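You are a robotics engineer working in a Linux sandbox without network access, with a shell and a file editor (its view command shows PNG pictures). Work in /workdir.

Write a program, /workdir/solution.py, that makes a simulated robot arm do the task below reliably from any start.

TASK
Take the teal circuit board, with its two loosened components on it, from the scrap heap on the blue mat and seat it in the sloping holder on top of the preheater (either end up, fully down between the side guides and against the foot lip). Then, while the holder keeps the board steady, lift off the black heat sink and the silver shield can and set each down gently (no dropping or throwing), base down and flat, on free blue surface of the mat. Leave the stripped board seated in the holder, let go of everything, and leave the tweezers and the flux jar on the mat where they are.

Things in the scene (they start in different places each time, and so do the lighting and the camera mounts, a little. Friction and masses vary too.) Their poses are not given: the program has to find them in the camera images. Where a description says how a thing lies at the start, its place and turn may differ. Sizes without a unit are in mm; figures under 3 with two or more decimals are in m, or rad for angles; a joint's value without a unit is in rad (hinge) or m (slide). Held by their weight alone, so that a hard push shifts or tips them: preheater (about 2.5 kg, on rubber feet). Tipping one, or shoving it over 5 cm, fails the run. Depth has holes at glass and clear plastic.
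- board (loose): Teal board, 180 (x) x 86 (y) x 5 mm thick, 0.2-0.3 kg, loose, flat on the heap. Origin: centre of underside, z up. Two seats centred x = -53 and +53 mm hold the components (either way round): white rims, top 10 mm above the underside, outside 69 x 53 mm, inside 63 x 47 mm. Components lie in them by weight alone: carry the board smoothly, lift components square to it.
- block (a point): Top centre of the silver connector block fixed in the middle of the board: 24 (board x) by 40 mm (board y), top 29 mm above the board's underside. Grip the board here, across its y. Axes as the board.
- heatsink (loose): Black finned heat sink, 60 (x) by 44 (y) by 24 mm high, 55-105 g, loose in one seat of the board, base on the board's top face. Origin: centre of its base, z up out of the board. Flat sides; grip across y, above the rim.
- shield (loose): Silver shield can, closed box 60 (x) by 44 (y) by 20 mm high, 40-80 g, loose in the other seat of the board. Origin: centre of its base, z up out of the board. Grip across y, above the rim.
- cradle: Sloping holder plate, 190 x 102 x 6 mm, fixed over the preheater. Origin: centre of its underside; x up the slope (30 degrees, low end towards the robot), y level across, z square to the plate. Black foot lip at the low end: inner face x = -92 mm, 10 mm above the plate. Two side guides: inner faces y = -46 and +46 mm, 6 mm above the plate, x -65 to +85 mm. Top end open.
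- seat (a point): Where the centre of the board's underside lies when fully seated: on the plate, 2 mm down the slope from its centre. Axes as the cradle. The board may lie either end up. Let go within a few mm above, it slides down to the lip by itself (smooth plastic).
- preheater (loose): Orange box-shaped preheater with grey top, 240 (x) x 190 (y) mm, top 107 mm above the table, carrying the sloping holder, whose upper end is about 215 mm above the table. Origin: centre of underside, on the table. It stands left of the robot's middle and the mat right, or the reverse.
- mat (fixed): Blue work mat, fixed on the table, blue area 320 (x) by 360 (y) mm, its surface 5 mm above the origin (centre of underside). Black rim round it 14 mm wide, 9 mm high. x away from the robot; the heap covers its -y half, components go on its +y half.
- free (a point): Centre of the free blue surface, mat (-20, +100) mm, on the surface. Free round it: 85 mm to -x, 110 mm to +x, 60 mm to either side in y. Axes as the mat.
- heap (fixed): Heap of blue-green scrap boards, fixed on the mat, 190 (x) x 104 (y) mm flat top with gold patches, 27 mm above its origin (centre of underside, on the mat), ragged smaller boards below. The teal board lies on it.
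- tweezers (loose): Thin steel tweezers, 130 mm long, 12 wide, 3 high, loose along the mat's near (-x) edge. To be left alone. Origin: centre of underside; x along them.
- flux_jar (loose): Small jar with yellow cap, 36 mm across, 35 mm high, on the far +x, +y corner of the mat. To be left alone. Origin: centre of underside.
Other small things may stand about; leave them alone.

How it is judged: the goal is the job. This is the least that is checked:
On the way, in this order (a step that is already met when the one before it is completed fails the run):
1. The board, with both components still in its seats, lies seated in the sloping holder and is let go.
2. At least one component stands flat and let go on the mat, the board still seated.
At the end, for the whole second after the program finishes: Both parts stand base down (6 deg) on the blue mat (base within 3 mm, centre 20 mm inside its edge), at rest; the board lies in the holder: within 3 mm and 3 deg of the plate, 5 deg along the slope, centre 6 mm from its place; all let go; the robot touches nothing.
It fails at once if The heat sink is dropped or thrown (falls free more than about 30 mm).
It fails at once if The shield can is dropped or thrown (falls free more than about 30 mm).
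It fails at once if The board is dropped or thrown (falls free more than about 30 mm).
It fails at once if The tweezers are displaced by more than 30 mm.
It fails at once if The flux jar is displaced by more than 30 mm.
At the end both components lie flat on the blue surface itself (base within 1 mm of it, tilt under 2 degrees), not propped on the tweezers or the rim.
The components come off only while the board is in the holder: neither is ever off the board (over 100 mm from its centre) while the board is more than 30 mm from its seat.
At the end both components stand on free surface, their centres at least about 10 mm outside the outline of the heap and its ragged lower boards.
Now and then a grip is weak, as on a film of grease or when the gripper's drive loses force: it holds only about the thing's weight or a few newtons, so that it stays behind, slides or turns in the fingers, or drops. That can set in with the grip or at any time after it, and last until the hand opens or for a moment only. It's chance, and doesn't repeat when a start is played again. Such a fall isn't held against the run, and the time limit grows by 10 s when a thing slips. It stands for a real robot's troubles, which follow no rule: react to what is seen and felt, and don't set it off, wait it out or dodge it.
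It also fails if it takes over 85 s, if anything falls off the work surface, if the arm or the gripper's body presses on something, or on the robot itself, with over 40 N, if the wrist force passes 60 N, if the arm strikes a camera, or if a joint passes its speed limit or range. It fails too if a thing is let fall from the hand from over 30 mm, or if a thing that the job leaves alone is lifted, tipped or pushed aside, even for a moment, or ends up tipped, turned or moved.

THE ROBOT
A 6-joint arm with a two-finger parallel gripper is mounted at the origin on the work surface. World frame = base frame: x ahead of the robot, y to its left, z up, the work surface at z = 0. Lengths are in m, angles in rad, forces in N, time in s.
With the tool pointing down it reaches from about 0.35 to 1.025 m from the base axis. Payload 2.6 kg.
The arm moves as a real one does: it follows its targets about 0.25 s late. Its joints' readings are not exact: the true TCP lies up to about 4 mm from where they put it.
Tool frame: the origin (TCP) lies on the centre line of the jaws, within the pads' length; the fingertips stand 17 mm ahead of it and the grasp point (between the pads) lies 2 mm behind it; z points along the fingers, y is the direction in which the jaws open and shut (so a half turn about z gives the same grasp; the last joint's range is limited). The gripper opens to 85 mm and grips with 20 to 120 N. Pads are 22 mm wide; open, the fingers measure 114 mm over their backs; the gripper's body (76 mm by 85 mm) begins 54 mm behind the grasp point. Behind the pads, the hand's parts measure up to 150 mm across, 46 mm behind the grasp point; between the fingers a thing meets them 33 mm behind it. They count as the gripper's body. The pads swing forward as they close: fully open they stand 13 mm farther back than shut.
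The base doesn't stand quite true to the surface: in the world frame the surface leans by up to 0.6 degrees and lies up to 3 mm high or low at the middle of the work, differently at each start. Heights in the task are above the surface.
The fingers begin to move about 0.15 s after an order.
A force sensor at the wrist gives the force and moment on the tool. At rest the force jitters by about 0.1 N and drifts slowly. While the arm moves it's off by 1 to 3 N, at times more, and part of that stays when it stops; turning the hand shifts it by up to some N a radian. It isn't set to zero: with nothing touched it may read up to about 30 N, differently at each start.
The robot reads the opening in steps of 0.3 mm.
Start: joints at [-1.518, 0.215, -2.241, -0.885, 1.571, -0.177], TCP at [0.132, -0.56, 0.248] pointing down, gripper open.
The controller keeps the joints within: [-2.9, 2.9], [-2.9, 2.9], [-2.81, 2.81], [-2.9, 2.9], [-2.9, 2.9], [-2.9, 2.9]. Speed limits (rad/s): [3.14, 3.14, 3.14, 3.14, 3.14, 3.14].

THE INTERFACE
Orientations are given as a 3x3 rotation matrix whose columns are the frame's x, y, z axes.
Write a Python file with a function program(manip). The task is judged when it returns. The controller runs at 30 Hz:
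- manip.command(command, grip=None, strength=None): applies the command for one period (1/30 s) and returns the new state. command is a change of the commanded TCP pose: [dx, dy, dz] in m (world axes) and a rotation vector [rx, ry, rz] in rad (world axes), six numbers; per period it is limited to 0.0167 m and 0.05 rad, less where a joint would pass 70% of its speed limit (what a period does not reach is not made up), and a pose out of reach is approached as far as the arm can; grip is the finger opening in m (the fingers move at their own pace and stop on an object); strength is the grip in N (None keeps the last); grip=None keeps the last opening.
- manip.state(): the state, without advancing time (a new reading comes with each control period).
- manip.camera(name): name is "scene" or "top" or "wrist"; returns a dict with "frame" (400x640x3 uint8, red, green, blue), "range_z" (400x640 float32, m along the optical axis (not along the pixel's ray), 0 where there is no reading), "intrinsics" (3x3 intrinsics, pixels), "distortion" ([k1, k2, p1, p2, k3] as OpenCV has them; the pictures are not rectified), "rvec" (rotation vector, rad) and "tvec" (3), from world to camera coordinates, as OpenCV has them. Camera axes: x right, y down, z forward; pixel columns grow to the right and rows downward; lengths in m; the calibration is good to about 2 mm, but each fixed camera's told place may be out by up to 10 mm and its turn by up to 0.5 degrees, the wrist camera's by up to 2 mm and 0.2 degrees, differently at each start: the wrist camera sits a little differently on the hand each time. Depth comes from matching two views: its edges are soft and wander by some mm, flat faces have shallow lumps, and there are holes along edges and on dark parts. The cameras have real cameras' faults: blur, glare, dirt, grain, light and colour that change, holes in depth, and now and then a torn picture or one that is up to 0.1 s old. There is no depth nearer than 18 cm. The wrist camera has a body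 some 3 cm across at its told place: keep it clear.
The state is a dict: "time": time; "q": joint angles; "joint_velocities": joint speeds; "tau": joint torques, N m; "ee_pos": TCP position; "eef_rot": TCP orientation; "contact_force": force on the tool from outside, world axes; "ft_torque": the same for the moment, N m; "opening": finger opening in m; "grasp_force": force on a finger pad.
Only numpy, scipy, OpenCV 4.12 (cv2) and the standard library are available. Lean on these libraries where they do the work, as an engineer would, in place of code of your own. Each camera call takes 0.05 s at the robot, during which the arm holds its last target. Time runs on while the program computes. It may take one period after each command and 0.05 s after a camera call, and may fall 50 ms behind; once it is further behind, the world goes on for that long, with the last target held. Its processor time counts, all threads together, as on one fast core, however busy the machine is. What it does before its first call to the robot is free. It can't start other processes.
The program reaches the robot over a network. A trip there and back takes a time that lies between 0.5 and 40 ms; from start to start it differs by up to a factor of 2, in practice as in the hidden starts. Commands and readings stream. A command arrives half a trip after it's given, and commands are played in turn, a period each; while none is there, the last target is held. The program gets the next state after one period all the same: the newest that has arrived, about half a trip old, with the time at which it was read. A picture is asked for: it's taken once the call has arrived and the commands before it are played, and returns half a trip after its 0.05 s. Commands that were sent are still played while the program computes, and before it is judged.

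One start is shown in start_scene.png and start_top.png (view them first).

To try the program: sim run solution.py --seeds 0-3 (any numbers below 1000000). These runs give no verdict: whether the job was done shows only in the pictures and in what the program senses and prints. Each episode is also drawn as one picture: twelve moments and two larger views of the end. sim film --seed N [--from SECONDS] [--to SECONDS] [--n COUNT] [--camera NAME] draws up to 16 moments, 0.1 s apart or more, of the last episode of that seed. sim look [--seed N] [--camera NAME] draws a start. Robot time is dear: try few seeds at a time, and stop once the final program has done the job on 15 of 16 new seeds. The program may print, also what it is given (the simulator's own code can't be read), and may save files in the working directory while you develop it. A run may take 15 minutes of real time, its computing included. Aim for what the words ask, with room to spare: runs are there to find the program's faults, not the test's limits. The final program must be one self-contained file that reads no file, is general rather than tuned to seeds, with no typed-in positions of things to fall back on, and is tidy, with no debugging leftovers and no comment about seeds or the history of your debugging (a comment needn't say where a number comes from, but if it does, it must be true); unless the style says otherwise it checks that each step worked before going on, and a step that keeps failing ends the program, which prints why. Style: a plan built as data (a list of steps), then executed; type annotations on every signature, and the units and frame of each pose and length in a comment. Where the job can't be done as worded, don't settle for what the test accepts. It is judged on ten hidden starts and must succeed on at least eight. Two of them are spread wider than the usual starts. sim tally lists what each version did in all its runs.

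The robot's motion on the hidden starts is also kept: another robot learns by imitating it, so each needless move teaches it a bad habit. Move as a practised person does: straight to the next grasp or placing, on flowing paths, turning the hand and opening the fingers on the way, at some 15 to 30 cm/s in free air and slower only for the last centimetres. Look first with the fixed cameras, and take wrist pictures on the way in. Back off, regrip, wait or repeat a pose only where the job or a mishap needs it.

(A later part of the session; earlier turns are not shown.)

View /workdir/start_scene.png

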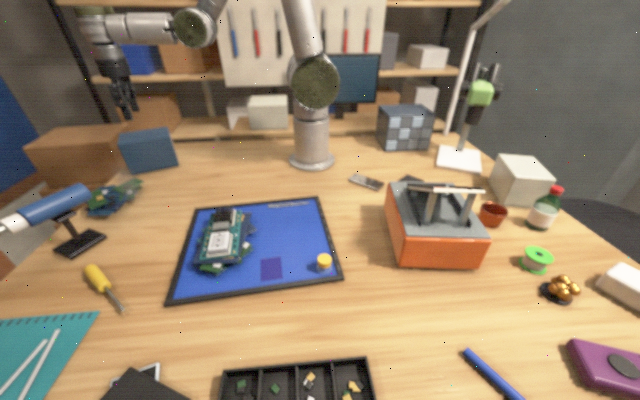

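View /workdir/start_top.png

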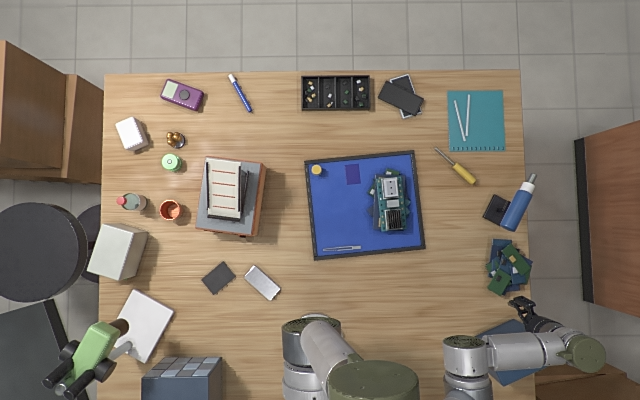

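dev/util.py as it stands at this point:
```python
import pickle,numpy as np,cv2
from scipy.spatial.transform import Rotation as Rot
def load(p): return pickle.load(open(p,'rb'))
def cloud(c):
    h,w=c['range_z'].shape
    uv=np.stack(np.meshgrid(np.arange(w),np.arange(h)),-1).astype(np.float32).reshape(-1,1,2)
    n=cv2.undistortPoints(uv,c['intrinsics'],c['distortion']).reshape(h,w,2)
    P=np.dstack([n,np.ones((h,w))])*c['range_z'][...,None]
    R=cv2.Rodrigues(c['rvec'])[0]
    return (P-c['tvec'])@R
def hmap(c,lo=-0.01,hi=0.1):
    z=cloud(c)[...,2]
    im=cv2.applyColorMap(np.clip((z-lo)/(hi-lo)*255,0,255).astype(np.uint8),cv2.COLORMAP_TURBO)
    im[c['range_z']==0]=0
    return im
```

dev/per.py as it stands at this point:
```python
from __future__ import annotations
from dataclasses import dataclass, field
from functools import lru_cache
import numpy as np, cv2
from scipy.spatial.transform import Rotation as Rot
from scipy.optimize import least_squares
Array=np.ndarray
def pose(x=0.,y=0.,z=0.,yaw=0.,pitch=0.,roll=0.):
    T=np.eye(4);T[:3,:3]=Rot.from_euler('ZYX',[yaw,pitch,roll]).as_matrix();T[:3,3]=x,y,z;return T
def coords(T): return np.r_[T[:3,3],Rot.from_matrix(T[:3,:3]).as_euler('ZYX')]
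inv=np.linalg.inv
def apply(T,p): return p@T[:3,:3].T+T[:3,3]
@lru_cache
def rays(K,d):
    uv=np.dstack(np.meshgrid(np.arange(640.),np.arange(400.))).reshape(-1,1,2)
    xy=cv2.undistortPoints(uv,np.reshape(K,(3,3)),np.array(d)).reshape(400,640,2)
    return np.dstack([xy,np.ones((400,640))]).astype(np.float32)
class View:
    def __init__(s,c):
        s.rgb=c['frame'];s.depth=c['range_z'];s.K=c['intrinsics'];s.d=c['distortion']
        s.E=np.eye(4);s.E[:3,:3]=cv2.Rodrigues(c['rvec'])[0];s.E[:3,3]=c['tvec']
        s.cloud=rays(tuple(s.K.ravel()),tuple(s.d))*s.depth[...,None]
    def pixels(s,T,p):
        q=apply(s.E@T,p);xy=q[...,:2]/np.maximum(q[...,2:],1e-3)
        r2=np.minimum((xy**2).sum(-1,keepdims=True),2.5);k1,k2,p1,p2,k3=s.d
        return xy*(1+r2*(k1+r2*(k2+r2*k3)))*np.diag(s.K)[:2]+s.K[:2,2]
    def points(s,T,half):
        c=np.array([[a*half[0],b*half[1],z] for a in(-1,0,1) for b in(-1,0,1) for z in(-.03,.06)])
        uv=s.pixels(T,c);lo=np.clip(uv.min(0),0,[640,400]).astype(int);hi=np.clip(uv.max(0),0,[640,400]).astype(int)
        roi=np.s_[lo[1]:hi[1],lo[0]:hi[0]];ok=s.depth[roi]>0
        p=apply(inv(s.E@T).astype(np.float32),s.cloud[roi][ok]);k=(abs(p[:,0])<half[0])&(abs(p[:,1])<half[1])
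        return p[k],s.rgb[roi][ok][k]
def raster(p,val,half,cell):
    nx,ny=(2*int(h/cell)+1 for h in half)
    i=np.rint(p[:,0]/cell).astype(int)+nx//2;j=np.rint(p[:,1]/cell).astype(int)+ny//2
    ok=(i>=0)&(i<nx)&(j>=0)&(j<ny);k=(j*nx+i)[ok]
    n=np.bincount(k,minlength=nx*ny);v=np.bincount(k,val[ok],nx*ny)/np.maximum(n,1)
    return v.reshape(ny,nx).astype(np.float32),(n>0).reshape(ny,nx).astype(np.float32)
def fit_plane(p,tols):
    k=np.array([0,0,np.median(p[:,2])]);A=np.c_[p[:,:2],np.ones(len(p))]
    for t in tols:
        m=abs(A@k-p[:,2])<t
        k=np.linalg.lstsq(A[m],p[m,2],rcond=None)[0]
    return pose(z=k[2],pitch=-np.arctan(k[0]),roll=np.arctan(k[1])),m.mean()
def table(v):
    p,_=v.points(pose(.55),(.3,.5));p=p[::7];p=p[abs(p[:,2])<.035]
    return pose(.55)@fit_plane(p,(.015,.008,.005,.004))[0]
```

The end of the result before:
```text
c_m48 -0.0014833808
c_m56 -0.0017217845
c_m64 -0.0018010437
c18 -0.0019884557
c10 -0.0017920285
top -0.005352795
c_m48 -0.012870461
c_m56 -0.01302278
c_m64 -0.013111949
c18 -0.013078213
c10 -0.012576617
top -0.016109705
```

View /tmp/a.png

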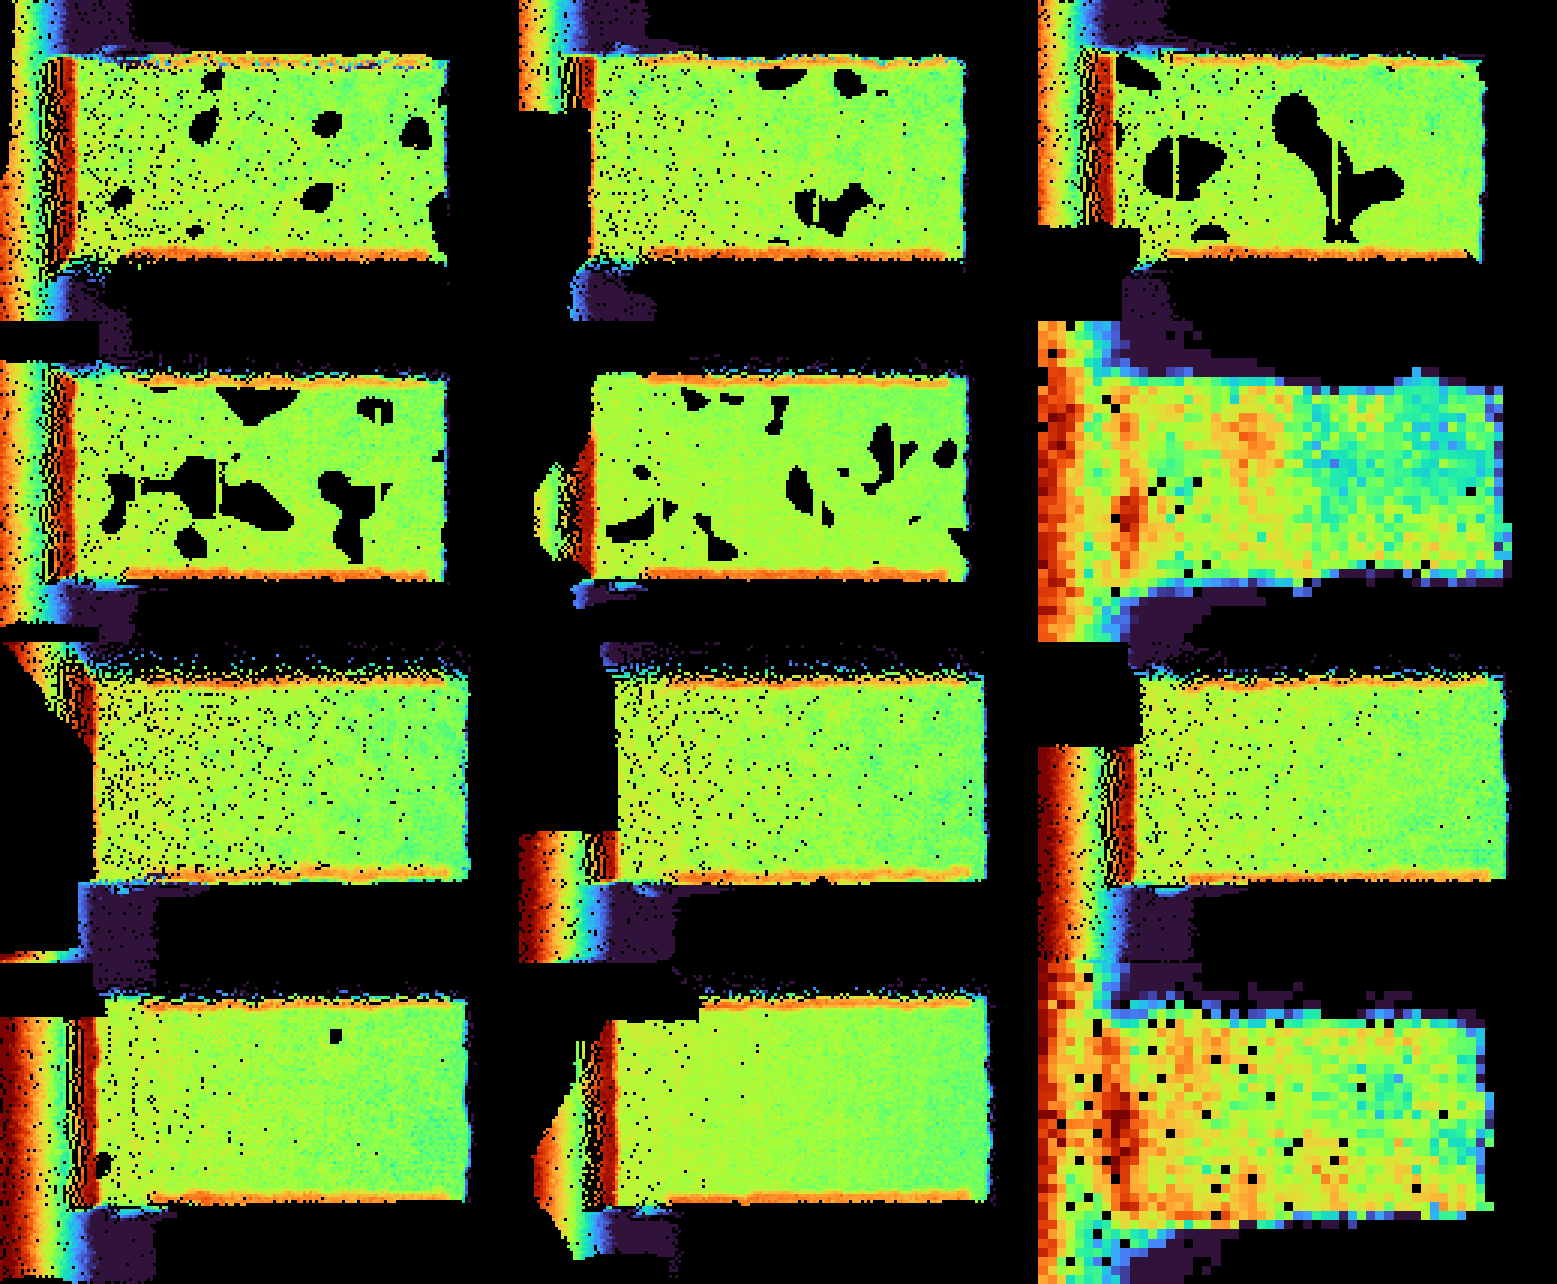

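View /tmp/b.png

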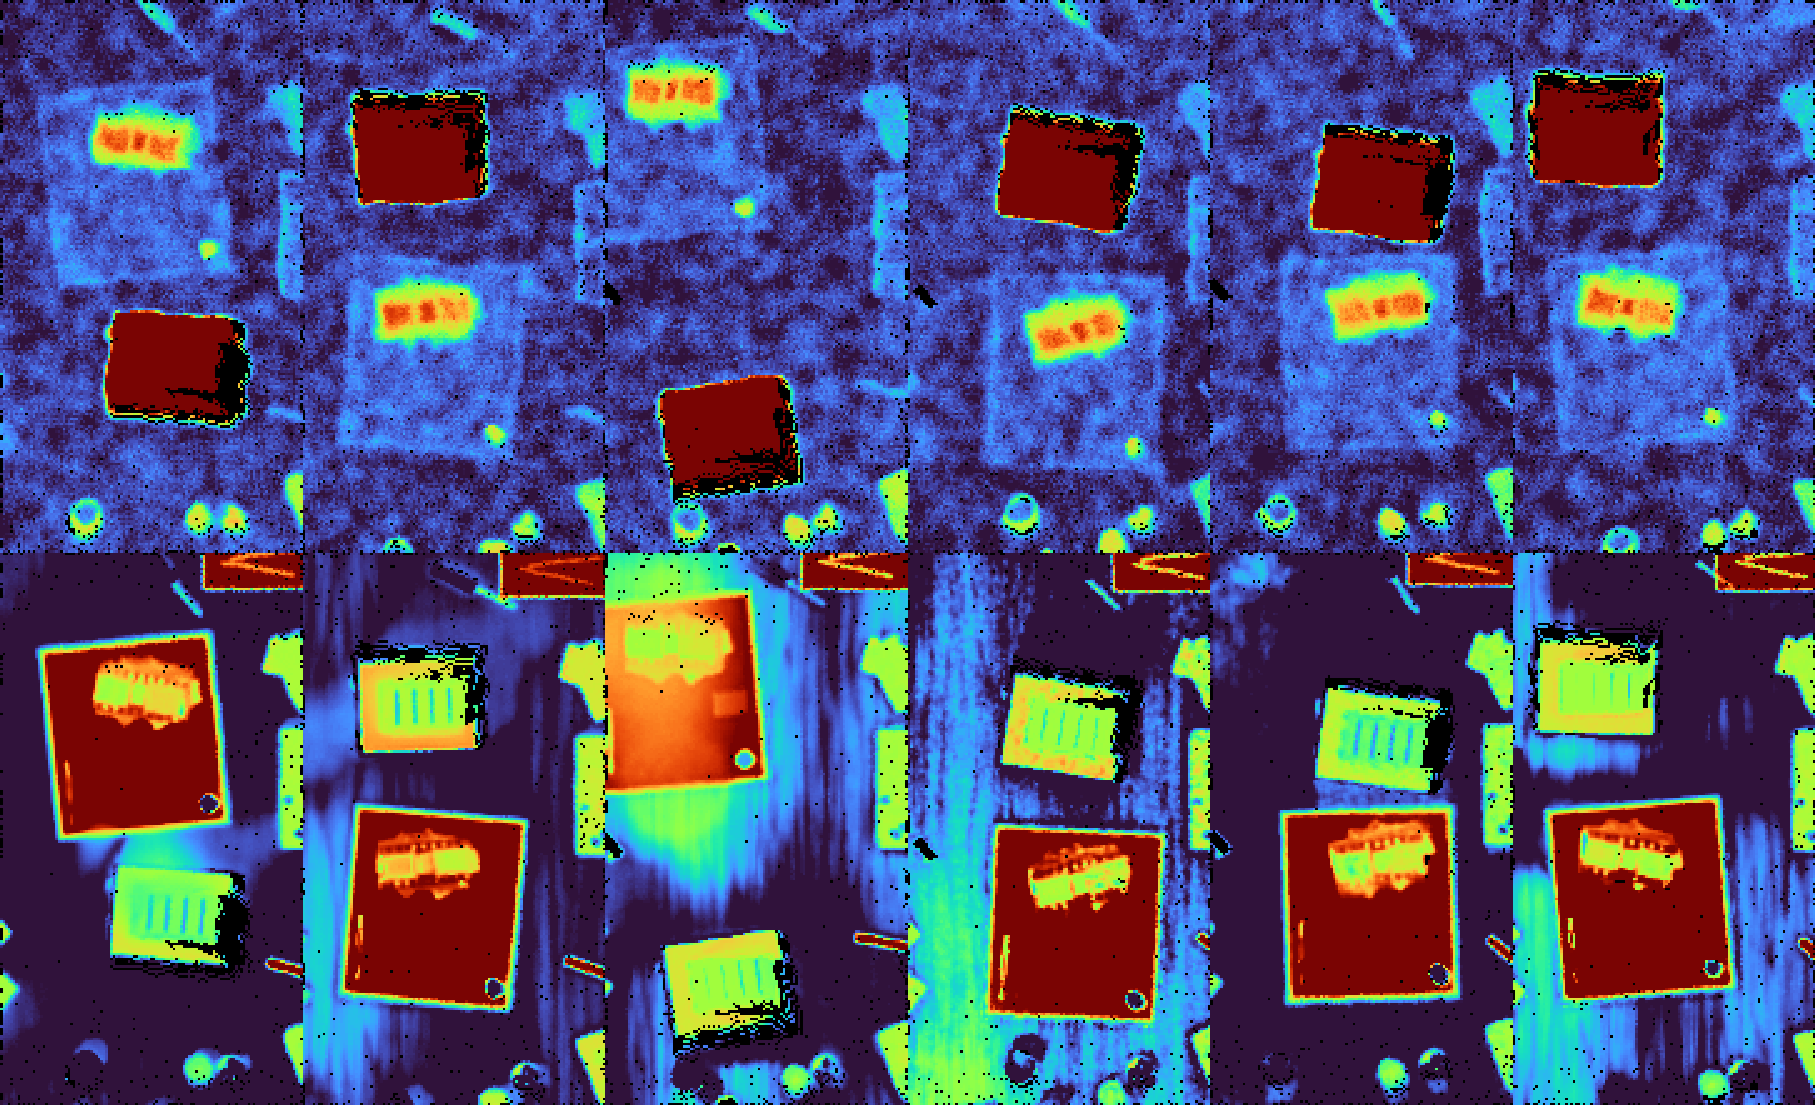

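```bash
cd /workdir/dev; cat >> per.py <<'E'
class Relief:
    """boxes (mm): x0,x1,y0,y1,value"""
    def __init__(s,boxes,floor=-np.inf,slope=0.):
        b=np.array(boxes,float);s.n=(abs(b[:,:4]).reshape(-1,2,2).max((0,2))+6).astype(int);s.half=s.n/1000;s.floor=floor
        x,y=np.meshgrid(np.arange(-s.n[0],s.n[0]+1),np.arange(-s.n[1],s.n[1]+1))
        h=np.zeros(x.shape);w=np.zeros(x.shape)
        for x0,x1,y0,y1,top,weight in b:
            cover=np.clip(np.minimum(x-x0,x1-x)+.5,0,1)*np.clip(np.minimum(y-y0,y1-y)+.5,0,1)
            h=np.where(w>0,h,top/1000);h+=cover*(top/1000-h);w+=cover*(weight-w)
        s.h=h.astype(np.float32);s.w=w.astype(np.float32)
    def sample(s,xy,blur):
        pass
def paint(boxes,half):
    pass
E
python3 - <<'E'
src=open('per.py').read().split('class Relief')[0]
src+='''
class Relief:
    def __init__(s,boxes,floor=-1.,blur=1.2):
        b=np.array(boxes,float);n=np.ceil(abs(b[:,:4]).reshape(-1,2,2).max((0,2))).astype(int)+4
        x,y=np.meshgrid(np.arange(-n[0],n[0]+1),np.arange(-n[1],n[1]+1))
        h=np.full(x.shape,b[0,4]);w=np.zeros(x.shape)
        for x0,x1,y0,y1,top,weight in b:
            cover=np.clip(np.minimum(x-x0,x1-x)+.5,0,1)*np.clip(np.minimum(y-y0,y1-y)+.5,0,1)
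            h+=cover*(top-h);w+=cover*(weight-w)
        h=cv2.GaussianBlur(h,(0,0),blur);gy,gx=np.gradient(h)
        s.maps=np.dstack([h/1000,w,gx,gy]).astype(np.float32);s.n=n;s.half=n/1000;s.floor=floor;s.ceiling=b[:,4].max()/1000+.004
    def at(s,xy):
        uv=(xy*1000+s.n).astype(np.float32)
        return cv2.remap(s.maps,uv if uv.ndim==3 else uv[None],None,cv2.INTER_LINEAR).reshape(*xy.shape[:-1],4)
def search(p,val,relief,reach,yaws,cell,tol):
    size=np.ceil(np.max([abs(pose(yaw=a)[:2,:2])@relief.half for a in yaws],0)/cell).astype(int)
    n=size+np.ceil(np.array(reach)/cell).astype(int)
    f,ok=raster(p,np.clip(val,relief.floor,relief.ceiling)/tol,(n+.5)*cell,cell)
    im=np.dstack([f*f,f,ok]);g=np.dstack(np.meshgrid(np.arange(-size[0],size[0]+1),np.arange(-size[1],size[1]+1)))*cell
    best=(np.inf,)
    for a in yaws:
        m=relief.at(g@pose(yaw=a)[:2,:2]);t=m[...,0]/tol;w=m[...,1]/m[...,1].sum()
        c,_,at,_=cv2.minMaxLoc(cv2.matchTemplate(im,np.dstack([w,-2*w*t,w*(t*t-1)]),cv2.TM_CCORR))
        if c<best[0]: best=c,pose(*((at+size-n)*cell),0,a)
    return best[1],-best[0]
def align(p,relief,scales=(.006,.004,.003,.002,.002,.0015,.0015,.0015)):
    p=p[::max(1,len(p)//6000)];T=np.eye(4)
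    for sc in scales:
        q=apply(inv(T),p);h,w,gx,gy=relief.at(q[:,:2]).T
        up=q[:,2]>relief.floor;r=np.maximum(q[:,2],relief.floor)-h
        nrm=np.c_[-gx,-gy,up];k=1/np.sqrt(1+gx*gx+gy*gy);r=r*k;nrm*=k[:,None]
        J=np.c_[nrm,np.cross(q,nrm)];W=w/(1+(r/sc)**2)**2
        H=J.T@(J*W[:,None])+np.diag([1,1,1,.005,.005,.005])*1.
        d=np.linalg.solve(H,J.T@(W*r));T=T@pose(*d[:3],*d[:2:-1])
    return T,(w*(abs(r)<.003)).sum()/max(w.sum(),1),np.sqrt(np.diag(inv(H)))
CRADLE=Relief([(-50,105,-60,60,-6,.3),(-92,95,-51,51,0,1),(-65,85,-51,-46,6,1),(-65,85,46,51,6,1),(-98,-92,-51,51,10,1)],floor=-.006)
def board(tops):
    b=[(-89,89,-41,41,5,1)]
    for x,t in zip((-53,53),tops):
        b+=[(x-34.5,x+34.5,-26.5,26.5,10,1),(x-31.5,x+31.5,-23.5,23.5,5,1)]
        if t: b+=[(x-30,x+30,-22,22,t,1)]
        if t==29: b+=[(x-28,x+28,-20,20,t,.1)]
    return Relief(b+[(-12,12,-20,20,29,1)])
MAT=Relief([(-195,195,-215,215,-1000,1),(-160,160,-180,180,1000,1),(-130,130,-150,-20,1000,.1)],blur=3)
HEAP=Relief([(-125,125,-85,85,-22,.3),(-110,110,-70,70,-12,.2),(-95,95,-52,52,2,1),(-83,83,-22,22,24,1)],blur=4)
PRE=Relief([(-140,140,-115,115,60,.5),(-120,120,-95,95,107,1)]+[(x,x+5,-51,51,165+(x+2.5)*.577,1) for x in range(-85,80,5)],floor=.06,blur=3)
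def survey(v):
    T=table(v);p,c=v.points(T,(.45,.7))
    yaws=np.radians(np.arange(-30,31,3))
    blue=(c[:,2].astype(np.float32)-c[:,0]);blue=np.clip((blue-20)/20,-1,1)
    M,sm=search(p,blue,MAT,(.18,.4),yaws,.008,1.)
    q=apply(inv(M@pose(y=-.085,z=.032)),p)
    B,sb=search(q,q[:,2],HEAP,(.08,.08),np.radians(np.arange(-45,46,3)),.005,.015)
    P,sp=search(p,p[:,2],PRE,(.2,.42),yaws,.008,.04)
    C=P@pose(z=.165,pitch=-np.pi/6);q=apply(inv(C),p);q=q[(abs(q[:,0])<.12)&(abs(q[:,1])<.07)&(abs(q[:,2])<.04)]
    D,sc,_=align(q,CRADLE,(.01,.008,.006,.006,.005,.005))
    return T@M,T@M@pose(y=-.085,z=.032)@B,T@P,T@C@D,(sm,sb,sp,sc),B,coords(inv(P)@C@D)
def refine(v,T,relief,reach,turn,tol):
    p,_=v.points(T,relief.half+reach+.01);p=p[abs(p[:,2])<.06]
    S,sc=search(p,p[:,2],relief,(reach,reach),np.radians(np.arange(-turn,turn+1,3)),.003,tol)
    q=apply(inv(S),p);q=q[(abs(q[:,:2])<relief.half).all(1)]
    D,f,sd=align(q,relief);return T@S@D,sc,f,sd
def elbow(T):
    z=T[:3,2];p=T[:3,3]-.221*z;a=np.arctan2(p[1],p[0])+np.arcsin(min(1,.1194/np.hypot(*p[:2])))
    ax=np.array([-np.sin(a),np.cos(a),0]);d=np.cross(z,ax);j=p+.1194*ax-.2344*d/np.linalg.norm(d)-[0,0,.3252]
    return np.linalg.norm(j),np.hypot(*j[:2])
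'''
open('per.py','w').write(src)
E
cat > t1.py <<'E'
from util import *
from per import *
import time
np.set_printoptions(suppress=True,linewidth=200)
f=lambda T:(coords(T)*[1e3,1e3,1e3,57.3,57.3,57.3]).round(1)
for i in range(28):
    v=View(load(f'../data/s{i}.pkl')['top']);t=time.process_time();M,B,P,C,sc,b,rel=survey(v);t=time.process_time()-t
    print(i,f(M)[[0,1,3]],f(b)[[0,1,3]],f(P)[[0,1,3]],(rel*[1e3,1e3,1e3,57.3,57.3,57.3]).round(0),np.round(sc,2),round(t,2),
      [np.round([elbow(C@pose(x,0,.028,0,a)@pose(roll=np.pi))[0] for a in(0,.26,.52)],3).tolist() for x in(0,-.055)])
for k in('81349','62517'):
    log,p=load(f'../data/ex_{k}.pkl');M,B,P,C,*_=survey(View(p['top']));print(f(B),f(C))
    for l in log[::120]:
        T=np.eye(4);T[:3,:3]=l['eef_rot'];T[:3,3]=l['ee_pos'];print(elbow(T)[0].round(4),np.sqrt(.4438**2+.374**2+2*.4438*.374*np.cos(l['q'][2])).round(4),end='; ')
    print()
    for n in p:
        if n=='top':continue
        t=time.process_time()
        r=refine(View(p[n]),B,board((29,25) if k=='81349' else (25,29)),.025,9,.012) if n[0]=='b' else refine(View(p[n]),C,CRADLE,.025,6,.008)
        print(n,f(r[0]),np.round(r[1:3],2),(r[3]).round(3),round(time.process_time()-t,3))
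E
python3 t1.py
```

```text
0 [ 518. -184.   -6.] [20.  0. 12.] [606. 176.   3.] [ -3.   2. 167.   3. -29.   0.] [0.89 0.77 0.77 0.71] 0.68 [[0.289, 0.324, 0.385], [0.246, 0.273, 0.332]]
1 [510. 160.   6.] [-30.   0.  -9.] [ 494. -248.   -3.] [ -1.  -3. 166.  -3. -29.   3.] [0.88 0.83 0.79 0.78] 0.65 [[0.234, 0.258, 0.317], [0.199, 0.212, 0.266]]
2 [ 526. -152.   -6.] [20. -5.  6.] [454. 256.  -9.] [ -2.   3. 164.  -0. -30.  -1.] [0.89 0.78 0.81 0.76] 0.66 [[0.188, 0.228, 0.278], [0.154, 0.189, 0.235]]
3 [582. 176.   3.] [-20.  -5.  -6.] [ 614. -312.   -9.] [ -2.  -3. 165.  -1. -30.  -0.] [0.84 0.84 0.74 0.71] 0.62 [[0.356, 0.379, 0.434], [0.317, 0.333, 0.384]]
4 [ 550. -232.   -6.] [10. 10.  3.] [486. 312.  -6.] [  2.   3. 166.   0. -30.   1.] [0.89 0.78 0.76 0.75] 0.59 [[0.249, 0.283, 0.331], [0.216, 0.246, 0.29]]
5 [550. 184.  -3.] [40.  5.  0.] [ 502. -240.  -12.] [  1.  -0. 164.  -0. -30.  -0.] [0.83 0.81 0.78 0.72] 0.56 [[0.229, 0.247, 0.305], [0.197, 0.201, 0.253]]
6 [ 494. -112.    0.] [-20. -10. -18.] [518. 288.  -3.] [ -1.   1. 165.  -0. -30.  -0.] [0.84 0.83 0.76 0.73] 0.66 [[0.259, 0.296, 0.349], [0.222, 0.255, 0.303]]
7 [438. 280.  -3.] [-5. -5. -3.] [ 598. -152.    6.] [ -4.   2. 168.   5. -30.  -2.] [0.88 0.77 0.77 0.74] 0.6 [[0.286, 0.305, 0.358], [0.253, 0.262, 0.31]]
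8 [574. -80.   3.] [  0.   0. -12.] [470. 248.   0.] [  2.   1. 164.  -0. -30.  -3.] [0.91 0.75 0.79 0.75] 0.62 [[0.194, 0.236, 0.294], [0.154, 0.192, 0.246]]
9 [582. 192.   3.] [  0.   0. -18.] [ 574. -200.    9.] [ -2.  -1. 165.   2. -29.  -2.] [0.86 0.78 0.77 0.72] 0.64 [[0.283, 0.305, 0.358], [0.251, 0.263, 0.311]]
10 [ 558. -216.   -3.] [30.  0. -3.] [518. 232.   6.] [  1.   2. 165.   2. -30.  -0.] [0.87 0.77 0.8  0.72] 0.56 [[0.227, 0.263, 0.325], [0.185, 0.214, 0.273]]
11 [ 390. -272.   -6.] [  5. -15.   6.] [502. 312.  -9.] [  1.   0. 165.   2. -30.  -1.] [0.78 0.74 0.75 0.69] 0.58 [[0.265, 0.301, 0.349], [0.232, 0.263, 0.307]]
12 [486. 120.  -3.] [ 20. -10. -15.] [ 630. -240.  -12.] [ -1.  -2. 166.   0. -30.   0.] [0.88 0.84 0.76 0.64] 0.64 [[0.339, 0.363, 0.42], [0.3, 0.315, 0.368]]
13 [550. 200.  -3.] [ 35.   0. -12.] [ 582. -280.  -15.] [ -2.   3. 167.   3. -30.   1.] [0.89 0.78 0.75 0.65] 0.6 [[0.313, 0.337, 0.395], [0.274, 0.29, 0.343]]
14 [462. 280.   3.] [10. 10.  3.] [ 518. -160.    6.] [ -2.  -1. 166.  -0. -29.   0.] [0.87 0.81 0.77 0.7 ] 0.61 [[0.214, 0.236, 0.295], [0.183, 0.191, 0.245]]
15 [ 542. -208.   -6.] [35. -5.  3.] [454. 232.  -3.] [  1.  -1. 166.  -0. -30.   0.] [0.87 0.8  0.77 0.75] 0.58 [[0.165, 0.204, 0.26], [0.128, 0.16, 0.212]]
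16 [566. 152.  -3.] [25. -5. -6.] [ 598. -176.    6.] [ -2.   3. 166.   4. -29.  -0.] [0.89 0.81 0.79 0.72] 0.61 [[0.295, 0.32, 0.376], [0.259, 0.276, 0.327]]
17 [ 470. -232.   -0.] [-25. -10. -12.] [534. 264.  -0.] [ -3.  -0. 166.   1. -30.   1.] [0.9  0.77 0.77 0.69] 0.59 [[0.254, 0.289, 0.345], [0.214, 0.244, 0.297]]
18 [502. 144.  -6.] [-15.  -5.  15.] [ 430. -280.    0.] [ -2.  -3. 166.  -1. -30.   1.] [0.81 0.79 0.78 0.75] 0.63 [[0.203, 0.213, 0.261], [0.181, 0.176, 0.217]]
19 [598. 120.  -6.] [30.  5.  0.] [ 486. -240.   -0.] [ -1.  -2. 166.  -1. -30.  -1.] [0.9  0.8  0.8  0.72] 0.63 [[0.218, 0.235, 0.29], [0.189, 0.192, 0.241]]
20 [534. 120.  -0.] [  0. -10.  -3.] [ 438. -224.    9.] [ -2.  -1. 166.   2. -31.   1.] [0.8  0.78 0.8  0.7 ] 0.6 [[0.178, 0.191, 0.241], [0.157, 0.156, 0.198]]
21 [ 454. -280.   -6.] [  5. -10.  12.] [622. 152.  -9.] [ -3.   1. 165.   2. -30.  -1.] [0.88 0.71 0.78 0.75] 0.63 [[0.3, 0.337, 0.395], [0.258, 0.29, 0.345]]
22 [566.  96.   3.] [ 0. -5. -3.] [ 470. -288.    6.] [ -1.   0. 165.  -1. -30.   1.] [0.89 0.77 0.77 0.76] 0.62 [[0.236, 0.259, 0.311], [0.207, 0.22, 0.267]]
23 [ 454. -152.   -6.] [  0. -10. -12.] [622. 272.  -6.] [ -1.   1. 165.   0. -30.  -2.] [0.87 0.83 0.75 0.69] 0.61 [[0.345, 0.38, 0.432], [0.308, 0.338, 0.387]]
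24 [462. 288.   0.] [15.  5.  9.] [462. -96. -12.] [ -3.  -1. 167.   1. -30.  -0.] [0.84 0.76 0.8  0.68] 0.65 [[0.136, 0.154, 0.219], [0.112, 0.105, 0.163]]
25 [ 550. -112.    0.] [-15.  -5.  -6.] [446. 280.   6.] [ -1.   1. 167.  -3. -30.   1.] [0.87 0.78 0.78 0.77] 0.61 [[0.187, 0.224, 0.281], [0.149, 0.181, 0.232]]
26 [534. -96.   3.] [-15. -10.  12.] [550. 296.  -6.] [ -2.   3. 165.   1. -29.  -3.] [0.81 0.81 0.76 0.68] 0.64 [[0.297, 0.333, 0.384], [0.262, 0.293, 0.34]]
27 [582.  80.  -3.] [40.  0. 12.] [ 606. -296.   -9.] [ -4.   0. 166.  -1. -30.  -0.] [0.86 0.79 0.75 0.67] 0.66 [[0.337, 0.36, 0.416], [0.299, 0.314, 0.365]]
[ 529.1 -270.8   36.6    6.     0.1    0.3] [603.3 177.  173.3   6.  -28.8   0.7]
0.3561 0.3593; 0.3702 0.3736; 0.3392 0.3425; 0.2081 0.2123; 
b_m40 [ 515.3 -265.9   33.9   10.2    0.1    0.7] [0.87 0.95] [0.049 0.044 0.021 0.703 0.419 0.846] 0.204
b_m48 [ 514.4 -266.8   33.7   10.8    0.1    0.6] [0.88 0.97] [0.046 0.04  0.019 0.653 0.385 0.767] 0.09
b_m56 [ 514.5 -267.1   33.8   11.     0.2    0.7] [0.84 0.96] [0.046 0.044 0.019 0.644 0.379 0.799] 0.035
b_m64 [ 514.6 -267.7   33.7   10.9    0.2    0.7] [0.85 0.96] [0.044 0.044 0.018 0.632 0.37  0.801] 0.033
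b_m72 [ 514.8 -267.9   33.7   11.1    0.2    0.7] [0.85 0.95] [0.044 0.046 0.018 0.633 0.369 0.868] 0.03
b25 [ 514.7 -268.1   33.7   11.     0.1    0.5] [0.84 0.96] [0.044 0.045 0.018 0.632 0.369 0.85 ] 0.03
b16 [ 515.  -268.4   33.8   11.3    0.2    0.6] [0.85 0.98] [0.049 0.054 0.019 0.658 0.382 0.993] 0.056
b10 [ 515.1 -268.6   33.9   10.8    0.3    0.5] [0.62 0.98] [0.041 0.061 0.018 0.562 0.398 1.255] 0.066
c_m40 [586.9 170.  169.3   4.9 -29.6   0.5] [0.58 0.89] [0.088 0.055 0.019 0.642 0.34  1.045] 0.049
c_m48 [586.5 169.8 168.7   4.9 -29.6   0.6] [0.63 0.95] [0.077 0.05  0.015 0.533 0.279 0.951] 0.048
c_m56 [586.2 169.7 168.1   5.3 -29.7   0.5] [0.65 0.98] [0.09  0.056 0.015 0.561 0.276 1.049] 0.048
c_m64 [586.4 169.5 168.1   5.2 -29.6   0.6] [0.6  0.99] [0.087 0.059 0.017 0.593 0.303 1.156] 0.041
c_m72 [586.2 169.1 167.9   5.2 -29.6   0.5] [0.66 0.99] [0.082 0.059 0.016 0.574 0.294 1.119] 0.046
c18 [586.2 169.3 167.9   5.  -29.6   0.6] [0.61 1.  ] [0.079 0.059 0.016 0.59  0.29  1.09 ] 0.047
c10 [586.6 169.  168.2   5.2 -29.6   0.5] [0.63 1.  ] [0.079 0.054 0.015 0.524 0.267 1.041] 0.066
[489.4  72.1  30.   -3.    0.6   0.4] [ 494.1 -251.8  161.5   -5.9  -28.4    3. ]
0.3562 0.3594; 0.2849 0.2882; 0.2451 0.2492; 0.1645 0.1782; 
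b_m40 [496.5  59.2  32.1  -5.8   0.9   0.6] [0.61 0.92] [0.055 0.046 0.033 1.288 0.667 0.893] 0.072
b_m48 [496.5  58.6  31.6  -5.9   0.8   0.3] [0.8  0.94] [0.048 0.04  0.024 0.876 0.478 0.765] 0.096
b_m56 [496.   58.3  31.5  -6.4   0.7   0.2] [0.86 0.95] [0.045 0.04  0.019 0.692 0.399 0.747] 0.109
b_m64 [495.7  58.   31.6  -5.8   0.9  -0.2] [0.89 0.96] [0.046 0.041 0.017 0.627 0.358 0.789] 0.03
b_m72 [495.6  56.8  31.7  -6.4   0.8  -0.2] [0.88 0.95] [0.044 0.044 0.017 0.63  0.359 0.815] 0.036
b25 [495.8  57.   31.8  -6.3   0.9  -0.3] [0.88 0.95] [0.041 0.044 0.017 0.621 0.353 0.826] 0.036
b16 [496.   56.6  31.9  -6.2   0.8  -0.2] [0.82 0.97] [0.048 0.052 0.018 0.658 0.367 0.98 ] 0.028
b10 [496.1  57.   32.2  -6.3   0.9  -0.2] [0.65 0.99] [0.043 0.088 0.015 0.545 0.324 1.787] 0.051
c_m40 [ 492.8 -257.3  164.2   -2.1  -29.1    0.2] [0.79 0.93] [0.085 0.056 0.018 0.645 0.325 1.057] 0.042
c_m48 [ 492.7 -256.8  163.7   -1.9  -29.2    0.1] [0.81 0.97] [0.086 0.049 0.015 0.52  0.266 0.945] 0.048
c_m56 [ 492.7 -256.3  163.4   -2.1  -29.2    0.3] [0.83 1.  ] [0.144 0.053 0.015 0.533 0.275 1.069] 0.046
c_m64 [ 493.2 -256.   163.5   -2.2  -29.2    0.2] [0.84 1.  ] [0.093 0.058 0.015 0.553 0.279 1.144] 0.041
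c_m72 [ 493.1 -255.5  163.5   -2.   -29.2    0.2] [0.85 1.  ] [0.083 0.06  0.015 0.56  0.279 1.144] 0.045
c18 [ 493.3 -255.8  163.6   -1.9  -29.2    0.2] [0.85 1.  ] [0.085 0.058 0.015 0.553 0.278 1.139] 0.042
c10 [ 493.3 -255.9  164.2   -2.3  -29.2    0.3] [0.8 1. ] [0.086 0.067 0.016 0.601 0.299 1.302] 0.047
```

```bash
cd /workdir/dev; sed -i 's/+np.arcsin(min(1,.1194/-np.arcsin(min(1,.1016/; s/j=p+.1194\*ax/j=p-.1016*ax/; s/^Array=np.ndarray/Array=np.ndarray;cv2.setNumThreads(0)/' per.py; sed -i 's/\[0\] for a in(0,.26,.52)/ for a in(0,.26,.52)/; s/,np.round(sc,2),round(t,2)/,round(t,2)/; s/f(M)\[\[0,1,3\]\],f(b)\[\[0,1,3\]\],//; s/(rel\*\[1e3,1e3,1e3,57.3,57.3,57.3\]).round(0),//' t1.py; OPENBLAS_NUM_THREADS=1 python3 t1.py
```

```text
0 [606. 176.   3.] 0.21 [[[0.299, 0.295], [0.328, 0.326], [0.389, 0.376]], [[0.257, 0.247], [0.278, 0.278], [0.336, 0.328]]]
1 [ 494. -248.   -3.] 0.21 [[[0.222, 0.221], [0.261, 0.258], [0.321, 0.308]], [[0.181, 0.175], [0.214, 0.213], [0.271, 0.263]]]
2 [454. 256.  -9.] 0.2 [[[0.21, 0.208], [0.231, 0.228], [0.282, 0.265]], [[0.184, 0.175], [0.195, 0.195], [0.239, 0.229]]]
3 [ 614. -312.   -9.] 0.19 [[[0.351, 0.348], [0.381, 0.38], [0.437, 0.427]], [[0.31, 0.302], [0.334, 0.334], [0.387, 0.382]]]
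4 [486. 312.  -6.] 0.2 [[[0.271, 0.267], [0.289, 0.288], [0.335, 0.325]], [[0.244, 0.233], [0.253, 0.253], [0.293, 0.289]]]
5 [ 502. -240.  -12.] 0.19 [[[0.223, 0.215], [0.25, 0.249], [0.309, 0.299]], [[0.185, 0.167], [0.202, 0.202], [0.257, 0.252]]]
6 [518. 288.  -3.] 0.19 [[[0.28, 0.276], [0.301, 0.3], [0.352, 0.341]], [[0.249, 0.238], [0.261, 0.261], [0.307, 0.301]]]
7 [ 598. -152.    6.] 0.19 [[[0.276, 0.273], [0.307, 0.306], [0.361, 0.351]], [[0.239, 0.23], [0.263, 0.263], [0.313, 0.308]]]
8 [470. 248.   0.] 0.19 [[[0.218, 0.214], [0.241, 0.239], [0.296, 0.281]], [[0.188, 0.174], [0.198, 0.198], [0.249, 0.24]]]
9 [ 574. -200.    9.] 0.19 [[[0.274, 0.272], [0.307, 0.305], [0.36, 0.35]], [[0.236, 0.231], [0.264, 0.264], [0.314, 0.308]]]
10 [518. 232.   6.] 0.19 [[[0.243, 0.238], [0.268, 0.267], [0.329, 0.315]], [[0.206, 0.192], [0.22, 0.22], [0.277, 0.268]]]
11 [502. 312.  -9.] 0.19 [[[0.286, 0.282], [0.305, 0.304], [0.352, 0.342]], [[0.258, 0.249], [0.27, 0.27], [0.311, 0.305]]]
12 [ 630. -240.  -12.] 0.21 [[[0.338, 0.333], [0.366, 0.365], [0.423, 0.415]], [[0.296, 0.285], [0.318, 0.317], [0.371, 0.367]]]
13 [ 582. -280.  -15.] 0.24 [[[0.307, 0.305], [0.339, 0.338], [0.399, 0.387]], [[0.265, 0.257], [0.291, 0.291], [0.347, 0.341]]]
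14 [ 518. -160.    6.] 0.23 [[[0.203, 0.201], [0.239, 0.237], [0.299, 0.285]], [[0.164, 0.157], [0.193, 0.193], [0.249, 0.24]]]
15 [454. 232.  -3.] 0.24 [[[0.192, 0.185], [0.209, 0.208], [0.264, 0.25]], [[0.166, 0.147], [0.169, 0.169], [0.217, 0.209]]]
16 [ 598. -176.    6.] 0.24 [[[0.287, 0.286], [0.323, 0.32], [0.379, 0.366]], [[0.247, 0.243], [0.278, 0.277], [0.331, 0.323]]]
17 [534. 264.  -0.] 0.24 [[[0.272, 0.267], [0.294, 0.293], [0.349, 0.337]], [[0.238, 0.225], [0.25, 0.25], [0.301, 0.294]]]
18 [ 430. -280.    0.] 0.24 [[[0.181, 0.179], [0.214, 0.213], [0.266, 0.257]], [[0.148, 0.141], [0.175, 0.175], [0.221, 0.217]]]
19 [ 486. -240.   -0.] 0.19 [[[0.204, 0.201], [0.237, 0.235], [0.294, 0.282]], [[0.167, 0.158], [0.193, 0.193], [0.245, 0.239]]]
20 [ 438. -224.    9.] 0.19 [[[0.158, 0.158], [0.195, 0.19], [0.246, 0.231]], [[0.126, 0.125], [0.158, 0.156], [0.203, 0.195]]]
21 [622. 152.  -9.] 0.21 [[[0.316, 0.312], [0.341, 0.34], [0.398, 0.386]], [[0.278, 0.269], [0.296, 0.296], [0.348, 0.341]]]
22 [ 470. -288.    6.] 0.25 [[[0.224, 0.224], [0.263, 0.257], [0.315, 0.299]], [[0.189, 0.188], [0.223, 0.221], [0.271, 0.261]]]
23 [622. 272.  -6.] 0.18 [[[0.363, 0.359], [0.385, 0.384], [0.434, 0.426]], [[0.33, 0.32], [0.344, 0.344], [0.389, 0.385]]]
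24 [462. -96. -12.] 0.18 [[[0.139, 0.124], [0.159, 0.159], [0.224, 0.21]], [[0.115, 0.073], [0.11, 0.109], [0.169, 0.161]]]
25 [446. 280.   6.] 0.18 [[[0.211, 0.204], [0.23, 0.229], [0.285, 0.272]], [[0.183, 0.165], [0.189, 0.188], [0.237, 0.23]]]
26 [550. 296.  -6.] 0.19 [[[0.317, 0.312], [0.338, 0.338], [0.387, 0.379]], [[0.286, 0.275], [0.3, 0.3], [0.343, 0.34]]]
27 [ 606. -296.   -9.] 0.19 [[[0.332, 0.329], [0.362, 0.361], [0.419, 0.409]], [[0.292, 0.283], [0.315, 0.315], [0.368, 0.363]]]
[ 529.1 -270.8   36.6    6.     0.1    0.3] [603.3 177.  173.3   6.  -28.8   0.7]
0.3594 0.3593; 0.3736 0.3736; 0.3426 0.3425; 0.2124 0.2123; 
b_m40 [ 515.3 -265.9   33.9   10.2    0.1    0.7] [0.87 0.95] [0.049 0.044 0.021 0.703 0.419 0.846] 0.046
b_m48 [ 514.4 -266.8   33.7   10.8    0.1    0.6] [0.88 0.97] [0.046 0.04  0.019 0.653 0.385 0.767] 0.024
b_m56 [ 514.5 -267.1   33.8   11.     0.2    0.7] [0.84 0.96] [0.046 0.044 0.019 0.644 0.379 0.799] 0.023
b_m64 [ 514.6 -267.7   33.7   10.9    0.2    0.7] [0.85 0.96] [0.044 0.044 0.018 0.632 0.37  0.801] 0.023
b_m72 [ 514.8 -267.9   33.7   11.1    0.2    0.7] [0.85 0.95] [0.044 0.046 0.018 0.633 0.369 0.868] 0.024
b25 [ 514.7 -268.1   33.7   11.     0.1    0.5] [0.84 0.96] [0.044 0.045 0.018 0.632 0.369 0.85 ] 0.024
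b16 [ 515.  -268.4   33.8   11.3    0.2    0.6] [0.85 0.98] [0.049 0.054 0.019 0.658 0.382 0.993] 0.026
b10 [ 515.1 -268.6   33.9   10.8    0.3    0.5] [0.62 0.98] [0.041 0.061 0.018 0.562 0.398 1.255] 0.028
c_m40 [586.9 170.  169.3   4.9 -29.6   0.5] [0.58 0.89] [0.088 0.055 0.019 0.642 0.34  1.045] 0.02
c_m48 [586.5 169.8 168.7   4.9 -29.6   0.6] [0.63 0.95] [0.077 0.05  0.015 0.533 0.279 0.951] 0.022
c_m56 [586.2 169.7 168.1   5.3 -29.7   0.5] [0.65 0.98] [0.09  0.056 0.015 0.561 0.276 1.049] 0.022
c_m64 [586.4 169.5 168.1   5.2 -29.6   0.6] [0.6  0.99] [0.087 0.059 0.017 0.593 0.303 1.156] 0.02
c_m72 [586.2 169.1 167.9   5.2 -29.6   0.5] [0.66 0.99] [0.082 0.059 0.016 0.574 0.294 1.119] 0.021
c18 [586.2 169.3 167.9   5.  -29.6   0.6] [0.61 1.  ] [0.079 0.059 0.016 0.59  0.29  1.09 ] 0.02
c10 [586.6 169.  168.2   5.2 -29.6   0.5] [0.63 1.  ] [0.079 0.054 0.015 0.524 0.267 1.041] 0.024
[489.4  72.1  30.   -3.    0.6   0.4] [ 494.1 -251.8  161.5   -5.9  -28.4    3. ]
0.3594 0.3594; 0.2883 0.2882; 0.2492 0.2492; 0.1782 0.1782; 
b_m40 [496.5  59.2  32.1  -5.8   0.9   0.6] [0.61 0.92] [0.055 0.046 0.033 1.288 0.667 0.893] 0.021
b_m48 [496.5  58.6  31.6  -5.9   0.8   0.3] [0.8  0.94] [0.048 0.04  0.024 0.876 0.478 0.765] 0.022
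b_m56 [496.   58.3  31.5  -6.4   0.7   0.2] [0.86 0.95] [0.045 0.04  0.019 0.692 0.399 0.747] 0.023
b_m64 [495.7  58.   31.6  -5.8   0.9  -0.2] [0.89 0.96] [0.046 0.041 0.017 0.627 0.358 0.789] 0.023
b_m72 [495.6  56.8  31.7  -6.4   0.8  -0.2] [0.88 0.95] [0.044 0.044 0.017 0.63  0.359 0.815] 0.023
b25 [495.8  57.   31.8  -6.3   0.9  -0.3] [0.88 0.95] [0.041 0.044 0.017 0.621 0.353 0.826] 0.024
b16 [496.   56.6  31.9  -6.2   0.8  -0.2] [0.82 0.97] [0.048 0.052 0.018 0.658 0.367 0.98 ] 0.025
b10 [496.1  57.   32.2  -6.3   0.9  -0.2] [0.65 0.99] [0.043 0.088 0.015 0.545 0.324 1.787] 0.029
c_m40 [ 492.8 -257.3  164.2   -2.1  -29.1    0.2] [0.79 0.93] [0.085 0.056 0.018 0.645 0.325 1.057] 0.021
c_m48 [ 492.7 -256.8  163.7   -1.9  -29.2    0.1] [0.81 0.97] [0.086 0.049 0.015 0.52  0.266 0.945] 0.022
c_m56 [ 492.7 -256.3  163.4   -2.1  -29.2    0.3] [0.83 1.  ] [0.144 0.053 0.015 0.533 0.275 1.069] 0.021
c_m64 [ 493.2 -256.   163.5   -2.2  -29.2    0.2] [0.84 1.  ] [0.093 0.058 0.015 0.553 0.279 1.144] 0.021
c_m72 [ 493.1 -255.5  163.5   -2.   -29.2    0.2] [0.85 1.  ] [0.083 0.06  0.015 0.56  0.279 1.144] 0.02
c18 [ 493.3 -255.8  163.6   -1.9  -29.2    0.2] [0.85 1.  ] [0.085 0.058 0.015 0.553 0.278 1.139] 0.02
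c10 [ 493.3 -255.9  164.2   -2.3  -29.2    0.3] [0.8 1. ] [0.086 0.067 0.016 0.601 0.299 1.302] 0.022
```

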